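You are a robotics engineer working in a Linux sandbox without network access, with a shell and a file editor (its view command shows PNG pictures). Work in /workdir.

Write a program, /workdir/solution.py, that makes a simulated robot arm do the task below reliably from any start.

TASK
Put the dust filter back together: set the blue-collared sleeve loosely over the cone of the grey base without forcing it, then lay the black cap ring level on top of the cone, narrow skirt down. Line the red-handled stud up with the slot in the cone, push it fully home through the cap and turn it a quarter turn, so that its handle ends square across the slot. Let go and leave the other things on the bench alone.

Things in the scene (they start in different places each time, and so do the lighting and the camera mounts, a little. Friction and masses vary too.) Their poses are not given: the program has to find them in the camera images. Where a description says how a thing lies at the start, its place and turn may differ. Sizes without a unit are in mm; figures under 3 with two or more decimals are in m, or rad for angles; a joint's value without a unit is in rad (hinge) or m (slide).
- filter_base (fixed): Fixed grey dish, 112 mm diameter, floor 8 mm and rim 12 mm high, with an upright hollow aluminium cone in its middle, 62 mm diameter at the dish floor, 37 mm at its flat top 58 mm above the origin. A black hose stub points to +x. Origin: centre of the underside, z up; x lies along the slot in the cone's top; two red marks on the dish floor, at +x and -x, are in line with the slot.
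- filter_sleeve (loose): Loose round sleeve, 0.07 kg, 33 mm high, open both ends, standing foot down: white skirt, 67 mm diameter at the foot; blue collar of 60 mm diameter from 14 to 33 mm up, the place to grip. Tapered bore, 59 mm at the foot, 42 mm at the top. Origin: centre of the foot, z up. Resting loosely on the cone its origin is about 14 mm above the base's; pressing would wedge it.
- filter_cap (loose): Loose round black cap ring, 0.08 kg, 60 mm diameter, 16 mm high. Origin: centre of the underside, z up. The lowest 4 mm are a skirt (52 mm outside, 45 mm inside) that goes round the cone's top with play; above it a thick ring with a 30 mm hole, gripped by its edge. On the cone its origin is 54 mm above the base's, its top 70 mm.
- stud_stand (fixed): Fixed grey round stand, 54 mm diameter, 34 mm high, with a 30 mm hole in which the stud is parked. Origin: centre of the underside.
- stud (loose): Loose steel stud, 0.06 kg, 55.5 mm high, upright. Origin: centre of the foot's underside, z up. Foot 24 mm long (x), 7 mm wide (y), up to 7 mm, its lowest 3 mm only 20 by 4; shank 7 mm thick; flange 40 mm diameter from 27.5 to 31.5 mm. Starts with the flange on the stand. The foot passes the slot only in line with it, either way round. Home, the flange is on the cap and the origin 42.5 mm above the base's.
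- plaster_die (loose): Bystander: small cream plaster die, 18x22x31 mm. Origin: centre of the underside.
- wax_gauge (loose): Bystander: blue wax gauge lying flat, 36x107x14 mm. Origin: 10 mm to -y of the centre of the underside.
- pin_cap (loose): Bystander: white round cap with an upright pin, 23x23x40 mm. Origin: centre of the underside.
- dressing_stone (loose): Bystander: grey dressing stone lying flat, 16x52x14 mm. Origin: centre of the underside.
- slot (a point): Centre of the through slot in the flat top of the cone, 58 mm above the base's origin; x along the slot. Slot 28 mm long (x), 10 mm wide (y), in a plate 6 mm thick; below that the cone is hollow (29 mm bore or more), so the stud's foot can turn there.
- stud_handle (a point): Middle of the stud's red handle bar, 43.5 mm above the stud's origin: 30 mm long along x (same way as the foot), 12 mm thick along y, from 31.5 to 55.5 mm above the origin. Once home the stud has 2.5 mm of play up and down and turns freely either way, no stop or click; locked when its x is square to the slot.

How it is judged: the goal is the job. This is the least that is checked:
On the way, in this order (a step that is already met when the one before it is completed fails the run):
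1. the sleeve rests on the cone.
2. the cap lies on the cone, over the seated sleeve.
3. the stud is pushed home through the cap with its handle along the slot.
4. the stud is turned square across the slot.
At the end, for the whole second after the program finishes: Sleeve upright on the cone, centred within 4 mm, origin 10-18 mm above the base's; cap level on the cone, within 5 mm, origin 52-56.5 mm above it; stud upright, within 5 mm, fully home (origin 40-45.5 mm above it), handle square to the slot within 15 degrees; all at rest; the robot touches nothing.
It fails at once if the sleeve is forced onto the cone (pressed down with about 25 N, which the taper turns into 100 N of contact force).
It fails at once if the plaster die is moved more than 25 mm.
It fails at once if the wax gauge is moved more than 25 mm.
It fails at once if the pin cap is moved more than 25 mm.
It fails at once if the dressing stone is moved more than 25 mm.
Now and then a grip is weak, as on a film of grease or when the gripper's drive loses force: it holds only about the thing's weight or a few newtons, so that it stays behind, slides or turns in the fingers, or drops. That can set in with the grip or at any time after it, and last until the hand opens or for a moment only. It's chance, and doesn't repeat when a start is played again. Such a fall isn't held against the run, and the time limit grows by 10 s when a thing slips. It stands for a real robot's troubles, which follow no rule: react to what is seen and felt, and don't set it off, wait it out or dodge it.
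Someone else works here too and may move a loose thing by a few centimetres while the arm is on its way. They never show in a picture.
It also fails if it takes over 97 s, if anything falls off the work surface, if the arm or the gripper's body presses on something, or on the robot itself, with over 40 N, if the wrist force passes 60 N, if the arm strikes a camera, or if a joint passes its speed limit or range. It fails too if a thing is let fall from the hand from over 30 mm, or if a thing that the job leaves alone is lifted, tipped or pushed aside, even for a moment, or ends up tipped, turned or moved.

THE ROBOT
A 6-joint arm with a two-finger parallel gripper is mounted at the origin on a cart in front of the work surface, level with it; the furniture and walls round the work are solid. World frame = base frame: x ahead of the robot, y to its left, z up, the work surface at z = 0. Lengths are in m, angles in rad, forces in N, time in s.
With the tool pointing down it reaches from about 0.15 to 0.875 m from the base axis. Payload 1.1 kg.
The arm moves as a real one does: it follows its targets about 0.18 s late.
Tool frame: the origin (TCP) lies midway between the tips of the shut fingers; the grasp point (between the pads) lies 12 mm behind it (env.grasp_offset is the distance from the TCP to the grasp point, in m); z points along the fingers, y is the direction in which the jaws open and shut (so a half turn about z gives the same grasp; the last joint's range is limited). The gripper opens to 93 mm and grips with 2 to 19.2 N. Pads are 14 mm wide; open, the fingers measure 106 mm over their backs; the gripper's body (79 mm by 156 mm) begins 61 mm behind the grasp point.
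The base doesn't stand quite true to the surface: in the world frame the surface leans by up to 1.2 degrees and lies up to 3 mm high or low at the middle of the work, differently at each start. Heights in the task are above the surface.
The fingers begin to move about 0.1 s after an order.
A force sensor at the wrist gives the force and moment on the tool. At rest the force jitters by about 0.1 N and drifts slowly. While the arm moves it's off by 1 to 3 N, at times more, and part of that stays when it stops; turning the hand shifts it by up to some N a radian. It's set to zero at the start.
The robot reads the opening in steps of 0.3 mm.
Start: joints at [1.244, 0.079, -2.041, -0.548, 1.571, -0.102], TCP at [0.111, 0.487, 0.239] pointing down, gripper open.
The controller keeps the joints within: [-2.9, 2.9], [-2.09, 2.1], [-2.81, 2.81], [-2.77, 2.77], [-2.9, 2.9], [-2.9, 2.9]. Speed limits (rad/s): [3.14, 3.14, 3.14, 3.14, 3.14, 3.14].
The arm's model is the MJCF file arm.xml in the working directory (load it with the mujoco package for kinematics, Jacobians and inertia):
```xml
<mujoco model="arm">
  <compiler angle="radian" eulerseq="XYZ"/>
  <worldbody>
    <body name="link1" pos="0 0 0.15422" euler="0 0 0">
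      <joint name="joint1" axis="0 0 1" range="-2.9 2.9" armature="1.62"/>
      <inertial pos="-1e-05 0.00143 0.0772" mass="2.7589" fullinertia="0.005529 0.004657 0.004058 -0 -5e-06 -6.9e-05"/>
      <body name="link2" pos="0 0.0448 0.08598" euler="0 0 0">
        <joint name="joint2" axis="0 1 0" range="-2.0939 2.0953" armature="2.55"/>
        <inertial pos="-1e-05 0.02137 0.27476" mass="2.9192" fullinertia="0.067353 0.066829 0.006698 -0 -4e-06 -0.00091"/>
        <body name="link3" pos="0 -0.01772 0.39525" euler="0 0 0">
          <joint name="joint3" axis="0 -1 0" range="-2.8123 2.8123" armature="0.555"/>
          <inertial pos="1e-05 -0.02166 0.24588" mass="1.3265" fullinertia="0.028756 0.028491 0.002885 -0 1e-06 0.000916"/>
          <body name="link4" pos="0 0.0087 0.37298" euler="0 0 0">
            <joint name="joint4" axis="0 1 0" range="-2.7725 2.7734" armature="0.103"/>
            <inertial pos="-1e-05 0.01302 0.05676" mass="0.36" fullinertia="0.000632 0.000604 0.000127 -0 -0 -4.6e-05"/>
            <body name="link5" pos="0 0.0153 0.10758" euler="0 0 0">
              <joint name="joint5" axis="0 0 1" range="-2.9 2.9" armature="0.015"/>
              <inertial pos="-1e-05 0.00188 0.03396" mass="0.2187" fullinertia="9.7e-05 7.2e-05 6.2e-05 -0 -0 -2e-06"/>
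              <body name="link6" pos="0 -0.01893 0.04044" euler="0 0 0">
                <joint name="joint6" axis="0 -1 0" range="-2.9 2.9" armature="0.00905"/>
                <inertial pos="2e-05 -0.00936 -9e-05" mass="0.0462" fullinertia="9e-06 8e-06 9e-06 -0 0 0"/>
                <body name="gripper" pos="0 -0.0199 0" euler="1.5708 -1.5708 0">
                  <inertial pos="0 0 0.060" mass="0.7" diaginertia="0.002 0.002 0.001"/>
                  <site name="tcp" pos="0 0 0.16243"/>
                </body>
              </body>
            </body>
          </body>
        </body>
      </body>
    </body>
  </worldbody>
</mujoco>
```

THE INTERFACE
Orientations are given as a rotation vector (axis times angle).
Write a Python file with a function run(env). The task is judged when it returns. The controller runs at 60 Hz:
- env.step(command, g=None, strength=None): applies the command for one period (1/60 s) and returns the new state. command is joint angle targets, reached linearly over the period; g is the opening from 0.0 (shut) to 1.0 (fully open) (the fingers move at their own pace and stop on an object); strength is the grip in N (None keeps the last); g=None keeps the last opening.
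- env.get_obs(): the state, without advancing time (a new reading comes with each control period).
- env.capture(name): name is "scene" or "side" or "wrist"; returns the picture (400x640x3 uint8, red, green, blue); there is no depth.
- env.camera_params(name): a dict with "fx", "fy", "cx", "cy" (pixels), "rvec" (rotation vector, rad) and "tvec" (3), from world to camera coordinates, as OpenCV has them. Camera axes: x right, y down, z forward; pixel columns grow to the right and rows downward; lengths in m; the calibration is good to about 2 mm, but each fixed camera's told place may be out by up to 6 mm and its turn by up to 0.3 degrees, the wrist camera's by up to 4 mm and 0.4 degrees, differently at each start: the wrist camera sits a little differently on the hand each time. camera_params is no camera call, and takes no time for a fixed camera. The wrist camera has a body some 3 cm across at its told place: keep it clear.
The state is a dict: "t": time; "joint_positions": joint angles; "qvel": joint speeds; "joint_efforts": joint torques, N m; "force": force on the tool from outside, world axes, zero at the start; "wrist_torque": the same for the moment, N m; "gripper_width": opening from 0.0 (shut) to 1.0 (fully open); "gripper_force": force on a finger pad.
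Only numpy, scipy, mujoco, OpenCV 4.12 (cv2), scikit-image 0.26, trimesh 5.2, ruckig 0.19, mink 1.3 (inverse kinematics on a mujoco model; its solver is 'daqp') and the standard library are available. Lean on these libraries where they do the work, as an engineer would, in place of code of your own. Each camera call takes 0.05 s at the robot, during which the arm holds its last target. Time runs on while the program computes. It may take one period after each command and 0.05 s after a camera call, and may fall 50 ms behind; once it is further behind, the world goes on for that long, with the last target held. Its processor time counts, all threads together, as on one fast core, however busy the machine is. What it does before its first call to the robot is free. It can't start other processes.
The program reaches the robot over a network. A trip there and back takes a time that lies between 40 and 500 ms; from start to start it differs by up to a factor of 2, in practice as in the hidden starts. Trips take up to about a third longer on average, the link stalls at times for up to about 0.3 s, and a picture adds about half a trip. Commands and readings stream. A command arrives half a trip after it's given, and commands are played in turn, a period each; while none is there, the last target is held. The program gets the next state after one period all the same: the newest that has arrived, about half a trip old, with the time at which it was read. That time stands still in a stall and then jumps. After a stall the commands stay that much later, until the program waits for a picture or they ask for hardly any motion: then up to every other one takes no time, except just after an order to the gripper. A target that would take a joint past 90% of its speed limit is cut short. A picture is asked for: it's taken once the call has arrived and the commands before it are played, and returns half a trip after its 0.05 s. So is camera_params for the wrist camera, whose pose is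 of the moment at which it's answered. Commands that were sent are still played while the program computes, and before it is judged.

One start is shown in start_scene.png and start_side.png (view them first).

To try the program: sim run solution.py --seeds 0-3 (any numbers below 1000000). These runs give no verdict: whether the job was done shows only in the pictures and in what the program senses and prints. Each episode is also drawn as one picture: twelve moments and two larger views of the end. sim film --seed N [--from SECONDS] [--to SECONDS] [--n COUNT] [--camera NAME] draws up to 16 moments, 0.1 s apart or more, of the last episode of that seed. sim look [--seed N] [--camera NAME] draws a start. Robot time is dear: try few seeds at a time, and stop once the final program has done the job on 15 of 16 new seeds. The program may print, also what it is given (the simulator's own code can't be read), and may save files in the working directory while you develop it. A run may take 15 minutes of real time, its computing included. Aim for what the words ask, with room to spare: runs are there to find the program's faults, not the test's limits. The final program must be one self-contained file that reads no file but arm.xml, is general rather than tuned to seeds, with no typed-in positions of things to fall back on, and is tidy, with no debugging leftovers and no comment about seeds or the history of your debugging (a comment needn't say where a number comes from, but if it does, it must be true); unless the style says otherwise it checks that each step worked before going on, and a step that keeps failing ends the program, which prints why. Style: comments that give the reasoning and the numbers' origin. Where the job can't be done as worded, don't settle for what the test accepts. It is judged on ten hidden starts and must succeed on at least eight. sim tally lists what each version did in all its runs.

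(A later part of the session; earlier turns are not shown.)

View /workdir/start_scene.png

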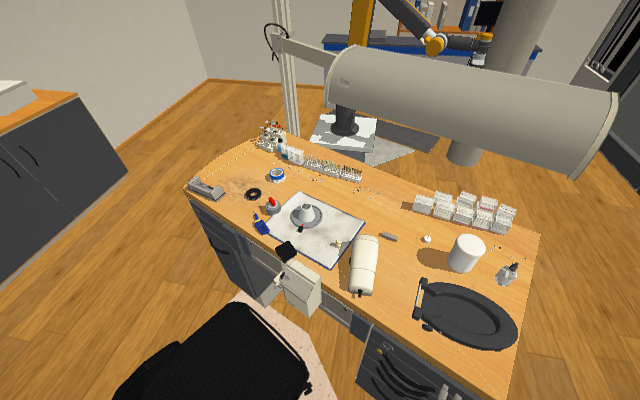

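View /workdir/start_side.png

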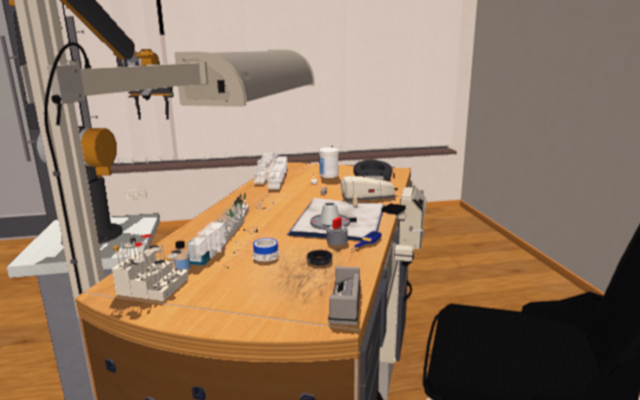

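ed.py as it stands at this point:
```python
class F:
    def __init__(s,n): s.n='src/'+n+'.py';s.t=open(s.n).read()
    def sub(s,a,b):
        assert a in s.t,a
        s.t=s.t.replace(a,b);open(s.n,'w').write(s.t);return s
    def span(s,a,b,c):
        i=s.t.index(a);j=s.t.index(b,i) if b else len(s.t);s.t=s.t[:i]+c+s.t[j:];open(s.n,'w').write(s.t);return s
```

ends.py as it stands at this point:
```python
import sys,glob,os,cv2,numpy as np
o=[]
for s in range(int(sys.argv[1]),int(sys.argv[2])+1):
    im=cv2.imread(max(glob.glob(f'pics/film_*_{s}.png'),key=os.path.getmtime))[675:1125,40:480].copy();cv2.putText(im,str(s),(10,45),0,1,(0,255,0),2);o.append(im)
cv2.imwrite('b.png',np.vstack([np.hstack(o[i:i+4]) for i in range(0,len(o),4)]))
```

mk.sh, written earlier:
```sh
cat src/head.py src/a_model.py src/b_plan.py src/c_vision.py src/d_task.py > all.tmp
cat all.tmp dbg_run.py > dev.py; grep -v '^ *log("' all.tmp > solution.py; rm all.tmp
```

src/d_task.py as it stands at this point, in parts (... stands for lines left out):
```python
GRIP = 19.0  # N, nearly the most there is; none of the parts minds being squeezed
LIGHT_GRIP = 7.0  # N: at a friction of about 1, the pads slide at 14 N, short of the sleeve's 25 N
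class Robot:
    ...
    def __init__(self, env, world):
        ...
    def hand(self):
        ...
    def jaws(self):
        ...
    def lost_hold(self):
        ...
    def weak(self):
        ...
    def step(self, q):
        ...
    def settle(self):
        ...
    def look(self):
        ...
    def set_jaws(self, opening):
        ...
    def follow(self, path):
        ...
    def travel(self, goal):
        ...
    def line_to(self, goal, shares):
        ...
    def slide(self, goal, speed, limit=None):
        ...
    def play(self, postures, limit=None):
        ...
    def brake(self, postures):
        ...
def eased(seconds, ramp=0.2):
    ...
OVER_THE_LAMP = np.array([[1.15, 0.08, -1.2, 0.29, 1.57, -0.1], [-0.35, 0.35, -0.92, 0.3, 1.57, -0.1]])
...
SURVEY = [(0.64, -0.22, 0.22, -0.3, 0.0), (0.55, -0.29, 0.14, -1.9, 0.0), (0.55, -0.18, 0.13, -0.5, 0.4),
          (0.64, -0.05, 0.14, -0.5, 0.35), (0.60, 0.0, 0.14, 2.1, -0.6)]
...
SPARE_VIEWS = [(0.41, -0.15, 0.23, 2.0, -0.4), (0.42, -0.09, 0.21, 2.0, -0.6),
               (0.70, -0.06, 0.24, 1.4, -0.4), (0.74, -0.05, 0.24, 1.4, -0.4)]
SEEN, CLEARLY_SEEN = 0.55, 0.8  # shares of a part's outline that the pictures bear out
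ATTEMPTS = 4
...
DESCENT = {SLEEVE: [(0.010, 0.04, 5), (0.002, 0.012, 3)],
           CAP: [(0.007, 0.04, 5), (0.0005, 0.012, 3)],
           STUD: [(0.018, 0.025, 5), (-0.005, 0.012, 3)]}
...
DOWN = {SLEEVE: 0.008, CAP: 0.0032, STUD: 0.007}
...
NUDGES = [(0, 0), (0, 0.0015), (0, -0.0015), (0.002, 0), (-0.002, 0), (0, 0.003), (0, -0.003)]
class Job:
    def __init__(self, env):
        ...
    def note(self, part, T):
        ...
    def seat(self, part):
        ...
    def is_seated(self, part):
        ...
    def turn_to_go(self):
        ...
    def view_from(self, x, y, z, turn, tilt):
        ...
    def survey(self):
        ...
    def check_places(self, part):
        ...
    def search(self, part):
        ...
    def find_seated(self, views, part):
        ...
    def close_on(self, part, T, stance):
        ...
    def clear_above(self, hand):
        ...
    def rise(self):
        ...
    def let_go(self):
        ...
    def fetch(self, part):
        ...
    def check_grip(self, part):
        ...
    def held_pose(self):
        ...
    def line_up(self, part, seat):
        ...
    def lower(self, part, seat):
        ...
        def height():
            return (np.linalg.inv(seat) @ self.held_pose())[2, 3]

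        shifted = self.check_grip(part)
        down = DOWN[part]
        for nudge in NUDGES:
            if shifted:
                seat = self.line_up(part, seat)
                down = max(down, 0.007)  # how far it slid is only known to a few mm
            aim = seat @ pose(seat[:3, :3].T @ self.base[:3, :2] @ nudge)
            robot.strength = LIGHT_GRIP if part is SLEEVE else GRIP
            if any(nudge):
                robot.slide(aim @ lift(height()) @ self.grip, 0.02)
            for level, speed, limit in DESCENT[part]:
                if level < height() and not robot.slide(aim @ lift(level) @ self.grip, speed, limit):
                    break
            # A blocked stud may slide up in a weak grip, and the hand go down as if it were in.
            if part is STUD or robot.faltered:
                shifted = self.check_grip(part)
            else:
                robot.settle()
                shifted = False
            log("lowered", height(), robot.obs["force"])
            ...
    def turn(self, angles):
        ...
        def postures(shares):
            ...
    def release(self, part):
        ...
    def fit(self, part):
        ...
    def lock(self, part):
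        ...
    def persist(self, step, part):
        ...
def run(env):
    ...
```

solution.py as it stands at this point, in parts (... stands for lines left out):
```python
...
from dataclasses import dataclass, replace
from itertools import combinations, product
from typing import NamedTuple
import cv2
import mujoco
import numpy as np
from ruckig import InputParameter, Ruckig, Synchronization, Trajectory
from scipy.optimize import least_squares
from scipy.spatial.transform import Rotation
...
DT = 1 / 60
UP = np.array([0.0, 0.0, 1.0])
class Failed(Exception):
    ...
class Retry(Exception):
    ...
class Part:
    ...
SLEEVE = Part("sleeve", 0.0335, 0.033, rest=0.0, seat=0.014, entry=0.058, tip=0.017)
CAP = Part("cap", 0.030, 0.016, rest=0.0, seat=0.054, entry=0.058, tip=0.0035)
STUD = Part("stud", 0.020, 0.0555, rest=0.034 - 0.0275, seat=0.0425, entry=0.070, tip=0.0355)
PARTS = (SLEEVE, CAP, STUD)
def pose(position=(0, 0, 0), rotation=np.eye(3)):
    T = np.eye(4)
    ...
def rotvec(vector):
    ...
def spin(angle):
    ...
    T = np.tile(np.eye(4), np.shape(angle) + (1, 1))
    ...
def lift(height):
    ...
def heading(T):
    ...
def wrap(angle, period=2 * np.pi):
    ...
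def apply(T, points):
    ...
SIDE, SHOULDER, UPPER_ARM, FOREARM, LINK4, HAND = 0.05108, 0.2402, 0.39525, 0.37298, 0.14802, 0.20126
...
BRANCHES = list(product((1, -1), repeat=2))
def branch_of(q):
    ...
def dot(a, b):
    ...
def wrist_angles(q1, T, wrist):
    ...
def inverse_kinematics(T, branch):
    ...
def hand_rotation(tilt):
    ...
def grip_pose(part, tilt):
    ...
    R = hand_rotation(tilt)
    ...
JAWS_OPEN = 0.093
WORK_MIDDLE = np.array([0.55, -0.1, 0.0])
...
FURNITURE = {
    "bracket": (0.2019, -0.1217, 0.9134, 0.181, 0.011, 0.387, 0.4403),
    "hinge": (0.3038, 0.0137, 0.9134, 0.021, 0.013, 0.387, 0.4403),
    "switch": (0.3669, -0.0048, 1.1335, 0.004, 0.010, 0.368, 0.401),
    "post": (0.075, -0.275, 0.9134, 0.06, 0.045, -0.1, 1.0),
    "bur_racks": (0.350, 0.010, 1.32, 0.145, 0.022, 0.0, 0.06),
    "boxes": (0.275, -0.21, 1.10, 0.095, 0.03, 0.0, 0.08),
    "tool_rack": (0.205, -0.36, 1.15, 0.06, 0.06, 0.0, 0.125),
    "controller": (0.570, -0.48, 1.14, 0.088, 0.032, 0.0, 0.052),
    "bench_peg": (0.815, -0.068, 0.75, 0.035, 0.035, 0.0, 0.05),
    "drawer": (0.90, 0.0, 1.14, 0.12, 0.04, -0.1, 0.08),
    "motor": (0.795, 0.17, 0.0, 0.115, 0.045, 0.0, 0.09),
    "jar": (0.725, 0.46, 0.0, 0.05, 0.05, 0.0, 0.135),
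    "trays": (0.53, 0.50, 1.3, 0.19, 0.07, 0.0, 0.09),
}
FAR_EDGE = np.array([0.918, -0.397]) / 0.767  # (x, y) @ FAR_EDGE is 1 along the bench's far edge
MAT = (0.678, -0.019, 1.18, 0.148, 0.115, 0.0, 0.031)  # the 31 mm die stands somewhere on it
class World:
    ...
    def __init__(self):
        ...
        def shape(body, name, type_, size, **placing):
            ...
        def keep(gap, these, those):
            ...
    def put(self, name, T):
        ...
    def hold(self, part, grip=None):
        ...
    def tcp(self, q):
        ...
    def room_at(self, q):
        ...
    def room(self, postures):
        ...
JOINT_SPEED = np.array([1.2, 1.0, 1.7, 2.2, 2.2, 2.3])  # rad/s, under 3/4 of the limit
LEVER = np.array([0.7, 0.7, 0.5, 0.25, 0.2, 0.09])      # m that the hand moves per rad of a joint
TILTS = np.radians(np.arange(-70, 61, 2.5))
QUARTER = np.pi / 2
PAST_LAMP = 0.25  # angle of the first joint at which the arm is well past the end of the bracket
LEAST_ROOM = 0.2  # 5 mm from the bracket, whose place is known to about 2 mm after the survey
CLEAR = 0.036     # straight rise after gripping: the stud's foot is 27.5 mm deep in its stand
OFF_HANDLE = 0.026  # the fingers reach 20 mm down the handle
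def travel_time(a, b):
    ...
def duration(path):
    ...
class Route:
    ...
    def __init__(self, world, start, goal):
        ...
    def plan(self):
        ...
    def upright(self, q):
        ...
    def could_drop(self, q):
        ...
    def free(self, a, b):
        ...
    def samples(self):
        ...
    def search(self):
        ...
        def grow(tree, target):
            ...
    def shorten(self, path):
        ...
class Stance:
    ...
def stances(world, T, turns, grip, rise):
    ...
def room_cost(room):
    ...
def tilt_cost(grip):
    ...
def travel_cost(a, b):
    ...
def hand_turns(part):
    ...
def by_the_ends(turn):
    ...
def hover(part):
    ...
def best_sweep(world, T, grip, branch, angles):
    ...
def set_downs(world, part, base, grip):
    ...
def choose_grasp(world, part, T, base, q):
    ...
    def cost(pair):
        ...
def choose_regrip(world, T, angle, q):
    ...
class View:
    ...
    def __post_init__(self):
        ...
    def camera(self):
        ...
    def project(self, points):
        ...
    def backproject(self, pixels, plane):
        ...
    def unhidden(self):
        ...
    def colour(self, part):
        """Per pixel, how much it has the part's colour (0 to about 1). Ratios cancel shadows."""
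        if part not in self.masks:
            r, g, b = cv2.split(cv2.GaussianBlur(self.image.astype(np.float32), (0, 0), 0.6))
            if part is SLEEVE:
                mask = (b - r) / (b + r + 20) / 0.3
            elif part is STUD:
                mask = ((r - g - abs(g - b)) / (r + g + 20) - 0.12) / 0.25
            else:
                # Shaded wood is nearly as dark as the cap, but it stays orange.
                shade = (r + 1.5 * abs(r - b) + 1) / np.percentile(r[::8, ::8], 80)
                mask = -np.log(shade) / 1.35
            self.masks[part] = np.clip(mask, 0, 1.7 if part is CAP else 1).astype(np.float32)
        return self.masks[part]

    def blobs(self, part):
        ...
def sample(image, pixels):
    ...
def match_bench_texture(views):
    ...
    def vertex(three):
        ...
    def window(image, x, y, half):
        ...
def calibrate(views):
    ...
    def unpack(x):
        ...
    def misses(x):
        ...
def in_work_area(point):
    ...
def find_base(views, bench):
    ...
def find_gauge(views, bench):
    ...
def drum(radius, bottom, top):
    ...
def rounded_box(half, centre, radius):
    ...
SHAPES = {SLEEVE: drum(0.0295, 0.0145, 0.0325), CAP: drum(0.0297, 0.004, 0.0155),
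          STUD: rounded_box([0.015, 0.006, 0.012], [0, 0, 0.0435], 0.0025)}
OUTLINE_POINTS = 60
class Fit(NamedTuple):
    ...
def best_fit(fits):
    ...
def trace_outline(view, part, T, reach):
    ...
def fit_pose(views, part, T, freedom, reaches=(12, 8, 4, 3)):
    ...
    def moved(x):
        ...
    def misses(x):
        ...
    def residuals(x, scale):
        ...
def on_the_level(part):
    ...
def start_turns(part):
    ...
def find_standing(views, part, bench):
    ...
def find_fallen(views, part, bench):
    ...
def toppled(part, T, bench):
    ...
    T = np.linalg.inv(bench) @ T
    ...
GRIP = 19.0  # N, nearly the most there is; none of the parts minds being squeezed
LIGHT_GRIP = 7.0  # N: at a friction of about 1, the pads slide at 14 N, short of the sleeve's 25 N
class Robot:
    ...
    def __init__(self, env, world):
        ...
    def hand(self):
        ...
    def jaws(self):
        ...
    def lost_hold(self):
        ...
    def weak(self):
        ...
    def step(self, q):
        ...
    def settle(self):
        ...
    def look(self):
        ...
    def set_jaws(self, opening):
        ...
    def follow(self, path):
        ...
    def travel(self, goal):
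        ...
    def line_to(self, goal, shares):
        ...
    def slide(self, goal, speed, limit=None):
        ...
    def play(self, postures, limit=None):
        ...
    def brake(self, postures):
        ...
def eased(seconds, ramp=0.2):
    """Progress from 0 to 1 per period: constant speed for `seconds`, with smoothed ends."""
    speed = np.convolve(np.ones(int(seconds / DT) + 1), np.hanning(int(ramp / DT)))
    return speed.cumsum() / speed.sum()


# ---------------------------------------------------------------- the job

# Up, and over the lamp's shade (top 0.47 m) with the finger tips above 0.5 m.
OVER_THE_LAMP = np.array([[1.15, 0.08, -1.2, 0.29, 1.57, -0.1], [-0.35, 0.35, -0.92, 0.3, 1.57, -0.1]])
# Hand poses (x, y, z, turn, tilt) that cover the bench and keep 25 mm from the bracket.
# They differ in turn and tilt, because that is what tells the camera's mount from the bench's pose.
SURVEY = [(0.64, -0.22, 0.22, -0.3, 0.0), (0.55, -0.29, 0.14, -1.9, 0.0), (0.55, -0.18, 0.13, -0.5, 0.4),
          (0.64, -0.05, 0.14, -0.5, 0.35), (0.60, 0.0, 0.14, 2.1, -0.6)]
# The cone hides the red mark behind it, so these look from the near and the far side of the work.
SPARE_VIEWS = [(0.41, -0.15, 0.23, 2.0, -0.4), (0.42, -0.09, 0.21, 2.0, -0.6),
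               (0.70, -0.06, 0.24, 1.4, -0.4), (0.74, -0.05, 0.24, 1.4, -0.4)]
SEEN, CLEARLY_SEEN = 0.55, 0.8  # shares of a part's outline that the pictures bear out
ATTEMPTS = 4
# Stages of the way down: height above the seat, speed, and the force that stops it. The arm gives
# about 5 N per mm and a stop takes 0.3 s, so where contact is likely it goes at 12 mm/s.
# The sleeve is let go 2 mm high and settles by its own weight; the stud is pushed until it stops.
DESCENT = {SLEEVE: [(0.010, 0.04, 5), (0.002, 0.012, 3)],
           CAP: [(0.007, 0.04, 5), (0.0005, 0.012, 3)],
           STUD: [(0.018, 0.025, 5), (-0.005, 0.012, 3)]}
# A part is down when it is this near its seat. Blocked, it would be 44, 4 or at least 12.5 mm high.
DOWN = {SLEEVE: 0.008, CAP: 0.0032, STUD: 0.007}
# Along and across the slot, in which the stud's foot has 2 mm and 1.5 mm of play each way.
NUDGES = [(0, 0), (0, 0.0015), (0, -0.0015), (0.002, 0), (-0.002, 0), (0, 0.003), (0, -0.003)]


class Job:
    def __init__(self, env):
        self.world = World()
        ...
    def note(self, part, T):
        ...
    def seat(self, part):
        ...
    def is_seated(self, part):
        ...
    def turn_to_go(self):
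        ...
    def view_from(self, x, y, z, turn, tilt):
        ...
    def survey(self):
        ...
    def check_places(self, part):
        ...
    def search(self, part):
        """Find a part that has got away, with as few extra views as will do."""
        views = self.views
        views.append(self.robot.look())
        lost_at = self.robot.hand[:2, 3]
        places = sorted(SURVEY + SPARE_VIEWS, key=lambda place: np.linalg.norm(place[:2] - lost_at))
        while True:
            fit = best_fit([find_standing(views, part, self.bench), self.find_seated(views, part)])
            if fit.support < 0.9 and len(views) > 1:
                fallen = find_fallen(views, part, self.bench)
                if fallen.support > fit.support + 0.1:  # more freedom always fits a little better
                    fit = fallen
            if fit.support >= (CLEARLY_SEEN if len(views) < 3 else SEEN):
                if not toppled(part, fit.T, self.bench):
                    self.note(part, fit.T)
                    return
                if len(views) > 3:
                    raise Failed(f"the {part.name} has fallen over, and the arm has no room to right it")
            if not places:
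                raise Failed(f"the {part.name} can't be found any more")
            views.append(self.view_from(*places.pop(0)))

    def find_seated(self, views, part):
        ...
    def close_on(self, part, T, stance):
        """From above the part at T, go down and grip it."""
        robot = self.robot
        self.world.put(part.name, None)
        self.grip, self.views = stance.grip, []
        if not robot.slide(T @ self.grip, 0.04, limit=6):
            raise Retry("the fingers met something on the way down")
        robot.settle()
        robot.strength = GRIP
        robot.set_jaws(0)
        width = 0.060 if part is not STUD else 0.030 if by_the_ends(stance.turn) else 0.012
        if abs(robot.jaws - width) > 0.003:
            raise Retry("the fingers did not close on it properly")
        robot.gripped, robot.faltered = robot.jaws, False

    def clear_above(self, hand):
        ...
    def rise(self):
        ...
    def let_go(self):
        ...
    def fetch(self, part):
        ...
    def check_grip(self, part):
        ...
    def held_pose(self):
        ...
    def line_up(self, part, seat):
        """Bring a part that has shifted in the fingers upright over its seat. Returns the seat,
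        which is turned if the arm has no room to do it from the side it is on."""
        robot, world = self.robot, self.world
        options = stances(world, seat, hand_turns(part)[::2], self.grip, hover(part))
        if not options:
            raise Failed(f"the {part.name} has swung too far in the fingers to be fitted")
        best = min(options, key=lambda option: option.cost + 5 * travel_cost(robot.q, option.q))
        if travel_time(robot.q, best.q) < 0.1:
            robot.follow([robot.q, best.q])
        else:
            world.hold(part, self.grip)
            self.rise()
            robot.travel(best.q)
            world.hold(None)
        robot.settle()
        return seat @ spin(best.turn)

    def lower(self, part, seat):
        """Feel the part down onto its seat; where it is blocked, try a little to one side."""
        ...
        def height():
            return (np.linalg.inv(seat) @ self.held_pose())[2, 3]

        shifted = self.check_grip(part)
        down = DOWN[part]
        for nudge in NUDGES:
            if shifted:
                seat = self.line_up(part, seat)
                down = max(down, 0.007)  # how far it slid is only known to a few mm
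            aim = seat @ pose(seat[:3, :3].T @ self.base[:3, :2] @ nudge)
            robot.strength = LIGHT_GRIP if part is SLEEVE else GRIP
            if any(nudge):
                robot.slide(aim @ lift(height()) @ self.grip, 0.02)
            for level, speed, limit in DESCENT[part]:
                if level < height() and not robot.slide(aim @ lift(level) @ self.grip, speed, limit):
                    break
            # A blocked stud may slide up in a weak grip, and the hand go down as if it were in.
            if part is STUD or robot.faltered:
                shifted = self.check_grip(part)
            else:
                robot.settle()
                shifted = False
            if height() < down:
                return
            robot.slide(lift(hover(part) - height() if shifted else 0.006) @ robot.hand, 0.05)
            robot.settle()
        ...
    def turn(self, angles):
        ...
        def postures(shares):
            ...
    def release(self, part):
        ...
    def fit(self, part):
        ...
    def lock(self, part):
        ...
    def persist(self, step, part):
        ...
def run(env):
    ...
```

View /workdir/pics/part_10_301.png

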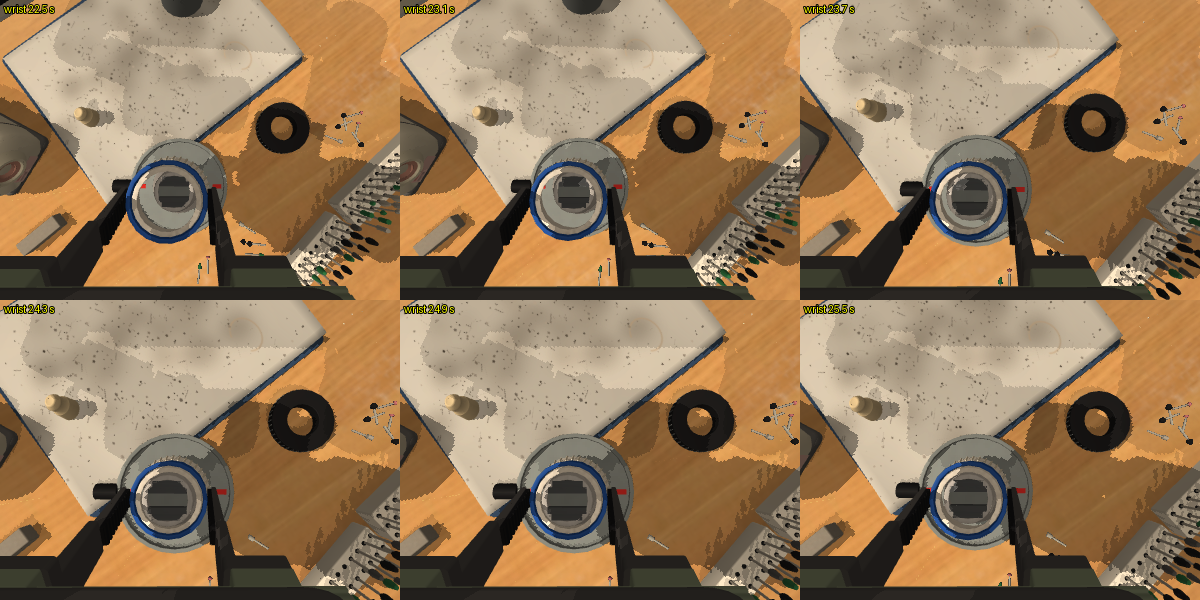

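```bash
cd /workdir && cat > e4.py <<'EOF'
from ed import F
f=F('d_task')
f.span("# A part is down when","# Along and across","""# A part is down when it stops this near its seat. Blocked, it would be 44, 4 or at least 12.5 mm
# high. The sleeve may seem 16 mm high from sliding in the fingers, and its taper takes it home.
DOWN = {SLEEVE: 0.022, CAP: 0.0032, STUD: 0.007}
""")
f.sub("""                down = max(down, 0.007)  # how far it slid is only known to a few mm
""","")
f.span("            # A blocked stud may slide up",'            log("lowered"',"""            robot.settle()
            # A part that stops short may have slid down in the fingers. A blocked stud may slide
            # up in them instead, so that the hand goes down as if it were in.
            doubtful = part is STUD or robot.faltered or height() >= down
            shifted = doubtful and self.check_grip(part)
""")
f.sub("""                return
            robot.slide(lift(hover""","""                return
            if part is CAP:
                # With 4 mm of play it will hardly miss twice, but it can slide 12 mm unseen.
                # Whether it lies on its seat is checked after letting go.
                down = 0.012
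            robot.slide(lift(hover""")
EOF
python e4.py; sh mk.sh; cat > sheen.py <<'EOF'
import pickle,glob,os,time,sys
src=open('solution.py').read()
for lo in ('0','-0.7 * (part is CAP)'):
    exec(src.replace("np.clip(mask, 0, 1.7","np.clip(mask, %s, 1.7"%lo));np.set_printoptions(precision=2,suppress=True,linewidth=200)
    rng=np.random.default_rng(0);R={};fp=[];err=[]
    for fn in sorted(glob.glob('d/r*.pkl'),key=os.path.getmtime):
        D=pickle.load(open(fn,'rb'));V=[replace(View(*v),mount=D['mount']) for v in D['views']];B=D['places']['bench']
        F=find_standing(V[:5],CAP,B);R.setdefault('survey',[]).append(F.support)
        for v in V[:5]:
            if trace_outline(v,CAP,F.T,3)[3]>50:
                g=fit_pose([v],CAP,F.T,on_the_level(CAP));R.setdefault('single',[]).append(g.support);err.append(np.linalg.norm((g.T-F.T)[:3,3])*1000)
        for n,p,T,i in D['over']:
            if p=='cap' and n in('sight','in hand','placed') and trace_outline(V[i],CAP,T,3)[3]>35:
                g=fit_pose([V[i]],CAP,T,on_the_level(CAP));R.setdefault(n,[]).append(g.support);R.setdefault(n+'_e',[]).append(-np.linalg.norm((g.T-T)[:3,3])*1000)
                if n=='sight':
                    for k in range(6):
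                        g=fit_pose([V[i]],CAP,T@spin(k)@pose([rng.uniform(.015,.07),0,0]),on_the_level(CAP))
                        if np.linalg.norm((g.T-T)[:3,3])>.004:fp.append(g.support)
    print(lo);[print(' ',k,np.sort(v)[:9]) for k,v in R.items()];print('  err',np.sort(err)[-6:],'false',np.sort(fp)[-8:])
    for ix in([3,4],[3,4,6],[0,2,3,4,6]):
        v=[V[i] for i in ix];t=time.time();a=find_standing(v,CAP,B);t1=time.time();b=find_fallen(v,CAP,B);print(ix,a.support,t1-t,b.support,time.time()-t1)
EOF
python sheen.py
```

```text
0
  survey [0.8  0.87 0.9  0.94 0.94 0.95 0.96 0.97 0.98]
  single [0.35 0.83 0.95 0.95 0.97 0.98 0.98 0.98 0.98]
  sight [0.88 0.93 0.97 0.98 0.98 0.98 0.98 1.   1.  ]
  sight_e [-0.25 -0.11 -0.08 -0.05 -0.03 -0.02 -0.01 -0.01 -0.01]
  in hand [0.21 0.52 0.82 0.85 0.87 0.91 0.93 0.93 0.93]
  in hand_e [-7.88 -1.2  -1.14 -0.55 -0.37 -0.16 -0.14 -0.13 -0.13]
  placed [0.6  0.88 0.9  0.95 0.95 0.97 0.97 0.98 0.98]
  placed_e [-0.61 -0.15 -0.13 -0.07 -0.02 -0.01 -0.01 -0.   -0.  ]
  err [0.83 0.88 1.09 1.38 1.59 1.86] false [0.18 0.19 0.19 0.2  0.2  0.22 0.23 0.25]
[3, 4] 0.7666666666666667 0.15638399124145508 0.29523809523809524 0.14390873908996582
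[3, 4, 6] 0.7444444444444445 0.2605597972869873 0.7555555555555555 0.7366476058959961
[0, 2, 3, 4, 6] 0.8283582089552238 0.5928959846496582 0.8364312267657993 5.011769771575928
-0.7 * (part is CAP)
  survey [0.89 0.92 0.93 0.94 0.95 0.96 0.96 0.96 0.97]
  single [0.83 0.9  0.93 0.95 0.97 0.97 0.97 0.97 0.98]
  sight [0.87 0.88 0.97 0.97 0.98 0.98 0.98 1.   1.  ]
  sight_e [-0.25 -0.12 -0.09 -0.06 -0.04 -0.04 -0.04 -0.02 -0.02]
  in hand [0.21 0.52 0.8  0.85 0.87 0.91 0.93 0.93 0.93]
  in hand_e [-7.88 -1.2  -1.13 -0.55 -0.37 -0.16 -0.13 -0.13 -0.13]
  placed [0.6  0.88 0.9  0.95 0.95 0.97 0.97 0.98 0.98]
  placed_e [-0.61 -0.15 -0.13 -0.07 -0.02 -0.01 -0.01 -0.01 -0.01]
  err [0.94 1.12 1.2  1.58 1.65 2.08] false [0.18 0.18 0.19 0.21 0.22 0.25 0.25 0.27]
[3, 4] 0.975 0.16292953491210938 0.175 0.16010046005249023
[3, 4, 6] 0.9388888888888889 0.2775301933288574 0.9555555555555556 0.6790909767150879
[0, 2, 3, 4, 6] 0.9552238805970149 0.5820755958557129 0.966542750929368 5.21324348449707
```

```bash
cd /workdir && python - <<'EOF'
from ed import F
F('c_vision').sub("""            self.masks[part] = np.clip(mask, 0, 1.7 if part is CAP else 1).astype(np.float32)""",
"""            # The cap's range takes in lit wood, so that it keeps an edge when a sheen pales it.
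            span = (-0.7, 1.7) if part is CAP else (0, 1)
            self.masks[part] = np.clip(mask, *span).astype(np.float32)""").sub("how much it has the part's colour (0 to about 1).","how much it has the part's colour (about 0 to 1).")
F('d_task').sub("fallen = find_fallen(views, part, self.bench)","fallen = find_fallen(views[-3:], part, self.bench)  # more would take seconds")
EOF
sh mk.sh; sed -n '/def lower/,/def turn(/p' solution.py; md5sum solution.py; sim run solution.py --seeds 301; sim run solution.py --seeds 200
```

```text
    def lower(self, part, seat):
        """Feel the part down onto its seat; where it is blocked, try a little to one side."""
        robot = self.robot

        def height():
            return (np.linalg.inv(seat) @ self.held_pose())[2, 3]

        shifted = self.check_grip(part)
        down = DOWN[part]
        for nudge in NUDGES:
            if shifted:
                seat = self.line_up(part, seat)
            aim = seat @ pose(seat[:3, :3].T @ self.base[:3, :2] @ nudge)
            robot.strength = LIGHT_GRIP if part is SLEEVE else GRIP
            if any(nudge):
                robot.slide(aim @ lift(height()) @ self.grip, 0.02)
            for level, speed, limit in DESCENT[part]:
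                if level < height() and not robot.slide(aim @ lift(level) @ self.grip, speed, limit):
                    break
            robot.settle()
            # A part that stops short may have slid down in the fingers. A blocked stud may slide
            # up in them instead, so that the hand goes down as if it were in.
            doubtful = part is STUD or robot.faltered or height() >= down
            shifted = doubtful and self.check_grip(part)
            if height() < down:
                return
            if part is CAP:
                # With 4 mm of play it will hardly miss twice, but it can slide 12 mm unseen.
                # Whether it lies on its seat is checked after letting go.
                down = 0.012
            robot.slide(lift(hover(part) - height() if shifted else 0.006) @ robot.hand, 0.05)
            robot.settle()
        raise Failed(f"the {part.name} does not go down onto its seat")

    def turn(self, angles):
1fd0c44a593be587f33d156200ab1b68  solution.py
seed 301: ran (64.23 s, 2.43 s of it while the program computed)
  peaks (forces smoothed over 0.04 s; joint_speed as a share of its limit): {'wrist_N': 6.61, 'joint_speed': 0.74}; upsets: ['filter_sleeve was moved 23 mm at 4.7 s']
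  printed:
    Done: the sleeve and the cap are on, and the stud is locked 2 degrees off square.
seed 301 drawn, picture: /workdir/pics/film_58_301.png
1 run
seed 200: ran (66.3 s, 2.46 s of it while the program computed)
  peaks (forces smoothed over 0.04 s; joint_speed as a share of its limit): {'wrist_N': 13.79, 'joint_speed': 0.74}
  printed:
    Done: the sleeve and the cap are on, and the stud is locked 1 degrees off square.
seed 200 drawn, picture: /workdir/pics/film_59_200.png
1 run
```

```bash
cd /workdir && sim run solution.py --seeds 400-403 && python ends.py 400 403
```

View /workdir/b.png

```text
seed 400: ran (56.7 s, 1.72 s of it while the program computed)
  peaks (forces smoothed over 0.04 s; joint_speed as a share of its limit): {'wrist_N': 9.66, 'joint_speed': 0.74}
  printed:
    Done: the sleeve and the cap are on, and the stud is locked 1 degrees off square.
seed 401: ran (60.21 s, 2.33 s of it while the program computed)
  peaks (forces smoothed over 0.04 s; joint_speed as a share of its limit): {'wrist_N': 10.31, 'joint_speed': 0.74}; upsets: ['filter_sleeve was moved 19 mm at 5.0 s']
  printed:
    Done: the sleeve and the cap are on, and the stud is locked 1 degrees off square.
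seed 402: ran (64.0 s, 2.42 s of it while the program computed)
  peaks (forces smoothed over 0.04 s; joint_speed as a share of its limit): {'wrist_N': 6.68, 'joint_speed': 0.74}; upsets: ['filter_sleeve was moved 20 mm at 4.8 s']
  printed:
    Done: the sleeve and the cap are on, and the stud is locked 0 degrees off square.
seed 403: ran (72.13 s, 1.97 s of it while the program computed)
  peaks (forces smoothed over 0.04 s; joint_speed as a share of its limit): {'wrist_N': 7.46, 'joint_speed': 0.74}; upsets: ['filter_sleeve was moved 28 mm at 4.9 s']
  printed:
    Done: the sleeve and the cap are on, and the stud is locked 0 degrees off square.
seed 400 drawn, picture: /workdir/pics/film_63_400.png
seed 401 drawn, picture: /workdir/pics/film_63_401.png
seed 402 drawn, picture: /workdir/pics/film_63_402.png
seed 403 drawn, picture: /workdir/pics/film_63_403.png
4 run
```

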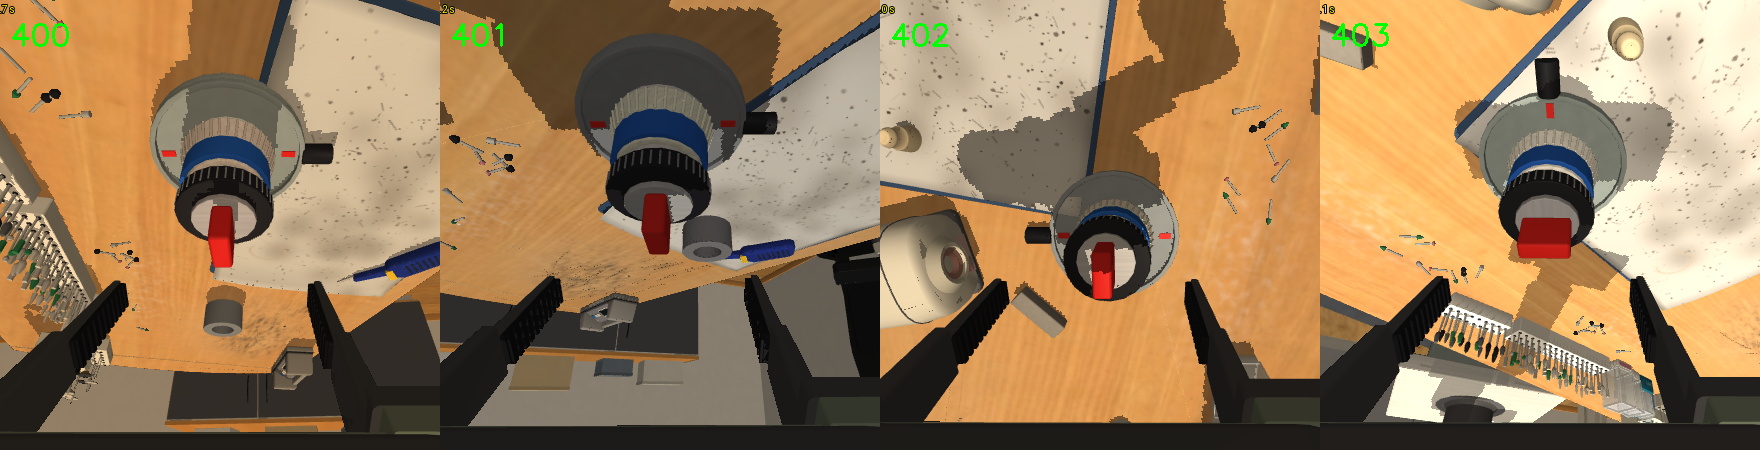

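```bash
cd /workdir && sim run solution.py --seeds 404-407 && python ends.py 404 407
```

View /workdir/b.png

```text
seed 404: ran (61.85 s, 1.86 s of it while the program computed)
  peaks (forces smoothed over 0.04 s; joint_speed as a share of its limit): {'wrist_N': 8.52, 'joint_speed': 0.74}; upsets: ['filter_sleeve was moved 27 mm at 5.0 s']
  printed:
    Done: the sleeve and the cap are on, and the stud is locked 0 degrees off square.
seed 405: ran (58.63 s, 2.49 s of it while the program computed)
  peaks (forces smoothed over 0.04 s; joint_speed as a share of its limit): {'wrist_N': 6.66, 'joint_speed': 0.74}
  printed:
    Done: the sleeve and the cap are on, and the stud is locked 1 degrees off square.
seed 406: ran (67.35 s, 2.29 s of it while the program computed)
  peaks (forces smoothed over 0.04 s; joint_speed as a share of its limit): {'wrist_N': 8.89, 'joint_speed': 0.74}
  printed:
    Done: the sleeve and the cap are on, and the stud is locked 1 degrees off square.
seed 407: ran (54.92 s, 1.85 s of it while the program computed)
  peaks (forces smoothed over 0.04 s; joint_speed as a share of its limit): {'wrist_N': 7.35, 'joint_speed': 0.74}
  printed:
    Done: the sleeve and the cap are on, and the stud is locked 0 degrees off square.
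seed 404 drawn, picture: /workdir/pics/film_67_404.png
seed 405 drawn, picture: /workdir/pics/film_67_405.png
seed 406 drawn, picture: /workdir/pics/film_67_406.png
seed 407 drawn, picture: /workdir/pics/film_67_407.png
4 run
```

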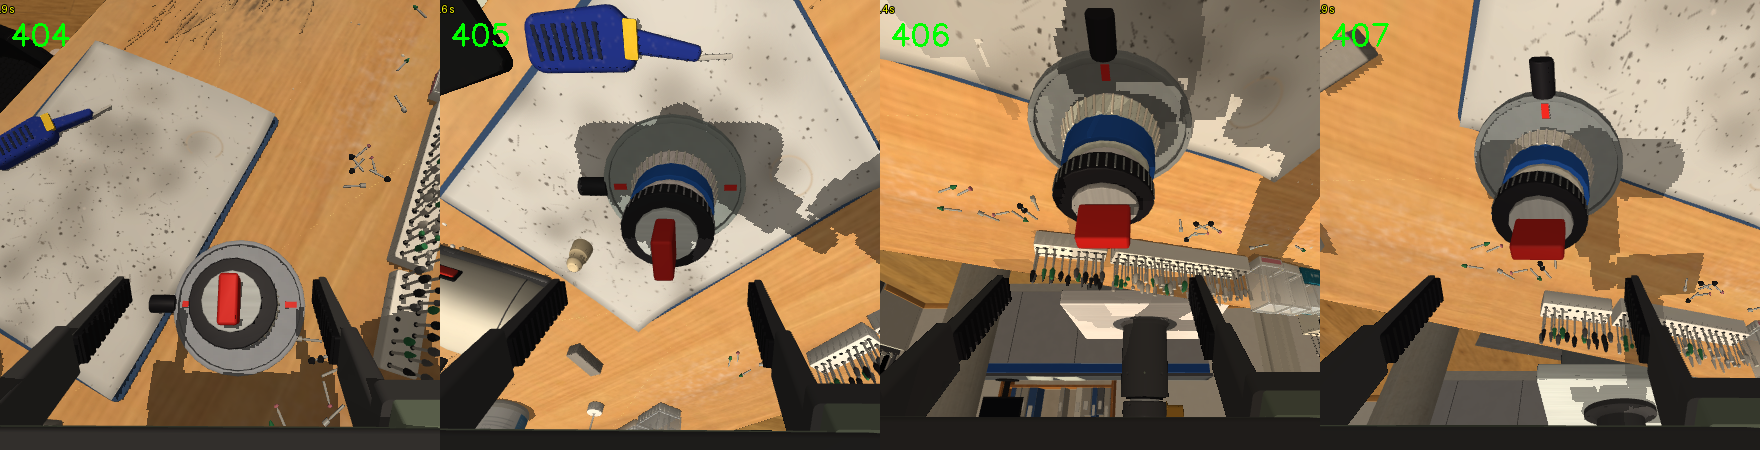

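```bash
cd /workdir && sim run solution.py --seeds 408-411 && python ends.py 408 411
```

View /workdir/b.png

```text
seed 408: ran (71.55 s, 2.89 s of it while the program computed)
  peaks (forces smoothed over 0.04 s; joint_speed as a share of its limit): {'wrist_N': 11.66, 'joint_speed': 0.74}; upsets: ['filter_sleeve was moved 26 mm at 4.9 s']
  printed:
    Done: the sleeve and the cap are on, and the stud is locked 2 degrees off square.
seed 409: ran (55.11 s, 1.65 s of it while the program computed)
  peaks (forces smoothed over 0.04 s; joint_speed as a share of its limit): {'wrist_N': 9.13, 'joint_speed': 0.74}
  printed:
    Done: the sleeve and the cap are on, and the stud is locked 1 degrees off square.
seed 410: ran (61.39 s, 2.34 s of it while the program computed)
  peaks (forces smoothed over 0.04 s; joint_speed as a share of its limit): {'wrist_N': 12.36, 'joint_speed': 0.74}
  printed:
    Done: the sleeve and the cap are on, and the stud is locked 1 degrees off square.
seed 411: ran (61.48 s, 1.91 s of it while the program computed)
  peaks (forces smoothed over 0.04 s; joint_speed as a share of its limit): {'wrist_N': 12.3, 'joint_speed': 0.74}; upsets: ['filter_sleeve was moved 29 mm at 5.1 s']
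  printed:
    Done: the sleeve and the cap are on, and the stud is locked 0 degrees off square.
seed 408 drawn, picture: /workdir/pics/film_71_408.png
seed 409 drawn, picture: /workdir/pics/film_71_409.png
seed 410 drawn, picture: /workdir/pics/film_71_410.png
seed 411 drawn, picture: /workdir/pics/film_71_411.png
4 run
```

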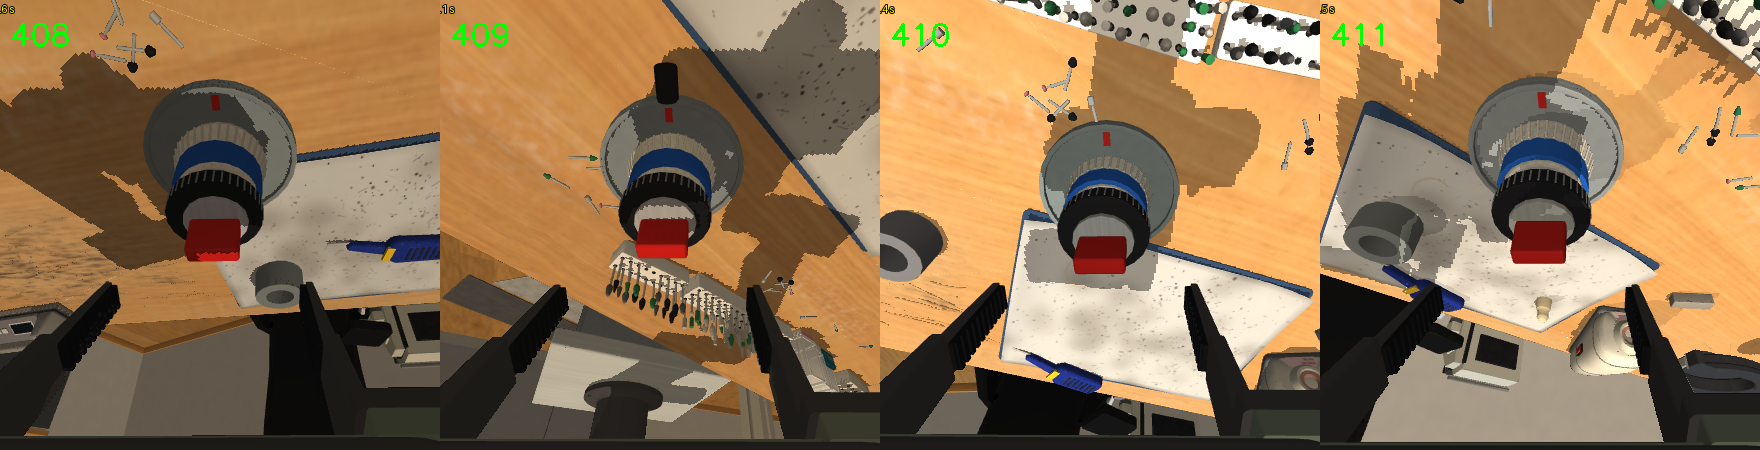

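```bash
cd /workdir && sim run solution.py --seeds 412-415 && python ends.py 412 415; md5sum solution.py; sim tally; grep -niE 'seed|log\("|pickle|debug|open\(' solution.py; wc -l solution.py
```

View /workdir/b.png

```text
seed 412: ran (54.64 s, 1.76 s of it while the program computed)
  peaks (forces smoothed over 0.04 s; joint_speed as a share of its limit): {'wrist_N': 9.99, 'joint_speed': 0.74}
  printed:
    Done: the sleeve and the cap are on, and the stud is locked 1 degrees off square.
seed 413: ran (58.93 s, 2.39 s of it while the program computed)
  peaks (forces smoothed over 0.04 s; joint_speed as a share of its limit): {'wrist_N': 10.17, 'joint_speed': 0.74}; upsets: ['filter_sleeve was moved 29 mm at 5.1 s']
  printed:
    Done: the sleeve and the cap are on, and the stud is locked 1 degrees off square.
seed 414: ran (71.91 s, 2.74 s of it while the program computed)
  peaks (forces smoothed over 0.04 s; joint_speed as a share of its limit): {'wrist_N': 8.55, 'joint_speed': 0.74}
  printed:
    The sleeve: it was not held firmly, and was put back.
    The cap: it was not held firmly, and was put back.
    Done: the sleeve and the cap are on, and the stud is locked 1 degrees off square.
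seed 415: ran (59.58 s, 1.65 s of it while the program computed)
  peaks (forces smoothed over 0.04 s; joint_speed as a share of its limit): {'wrist_N': 2.79, 'joint_speed': 0.74}
  printed:
    Done: the sleeve and the cap are on, and the stud is locked 2 degrees off square.
seed 412 drawn, picture: /workdir/pics/film_75_412.png
seed 413 drawn, picture: /workdir/pics/film_75_413.png
seed 414 drawn, picture: /workdir/pics/film_75_414.png
seed 415 drawn, picture: /workdir/pics/film_75_415.png
4 run
1fd0c44a593be587f33d156200ab1b68  solution.py
versions 1-12: 20 runs
version 13, dev.py: 6 runs, on seeds 5-10; peak wrist force 11 N, highest fall 1 mm, largest shift of a thing to be left alone 0 mm
version 14, devi.py: 1 runs, on seeds 7; peak wrist force 2 N, highest fall 57 mm, largest shift of a thing to be left alone 30 mm
version 15, devi.py: 1 runs, on seeds 10; peak wrist force 7 N, highest fall 38 mm, largest shift of a thing to be left alone 0 mm
version 16, devi.py: 1 runs, on seeds 7; peak wrist force 8 N, highest fall 32 mm, largest shift of a thing to be left alone 0 mm
version 17, dev.py: 8 runs, on seeds 11-18; peak wrist force 8 N, highest fall 1 mm, largest shift of a thing to be left alone 0 mm
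version 18, solution.py: 8 runs, on seeds 100-107; peak wrist force 12 N, highest fall 1 mm, largest shift of a thing to be left alone 0 mm
version 19, dev.py: 2 runs, on seeds 106,200; peak wrist force 7 N, highest fall 0 mm, largest shift of a thing to be left alone 0 mm
version 20, solution.py: 4 runs, on seeds 200-203; peak wrist force 7 N, highest fall 1 mm, largest shift of a thing to be left alone 0 mm
version 21, dev.py: 1 runs, on seeds 200; peak wrist force 10 N, highest fall 0 mm, largest shift of a thing to be left alone 0 mm
version 22, solution.py: 4 runs, on seeds 300-303; peak wrist force 10 N, highest fall 1 mm, largest shift of a thing to be left alone 0 mm
version 23, dev.py: 1 runs, on seeds 301; peak wrist force 9 N, highest fall 0 mm, largest shift of a thing to be left alone 0 mm
version 24, solution.py as it stands: 18 runs, on seeds 200,301,400-415; peak wrist force 14 N, highest fall 1 mm, largest shift of a thing to be left alone 0 mm
1437 solution.py
```

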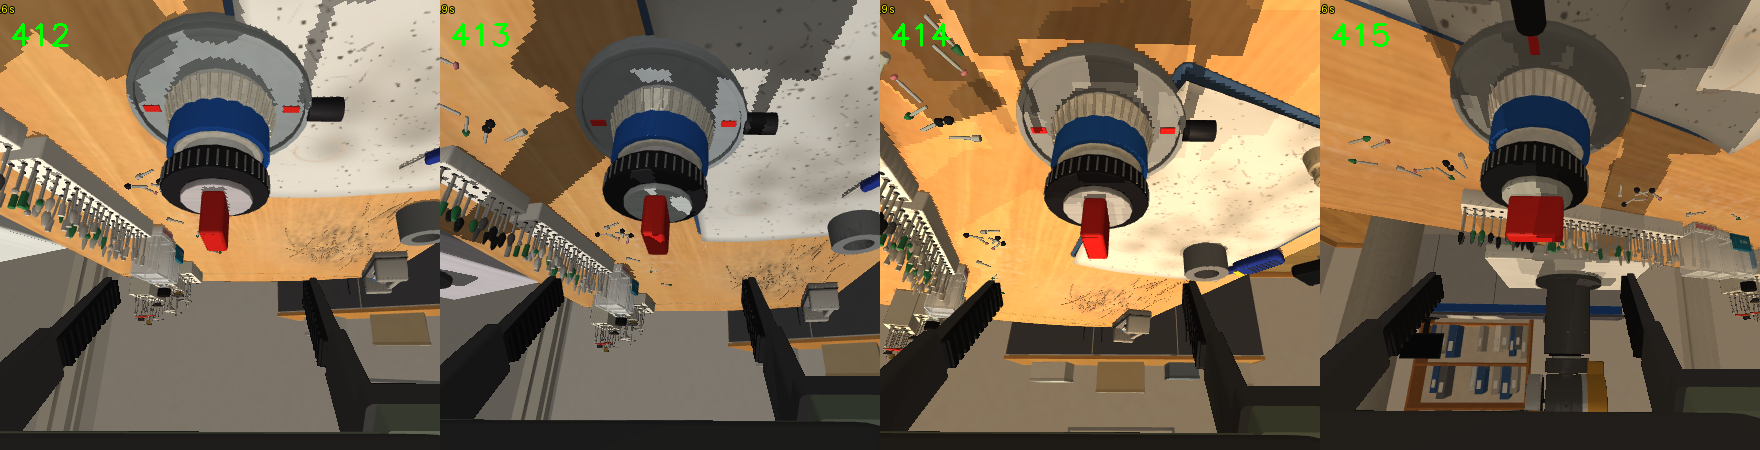

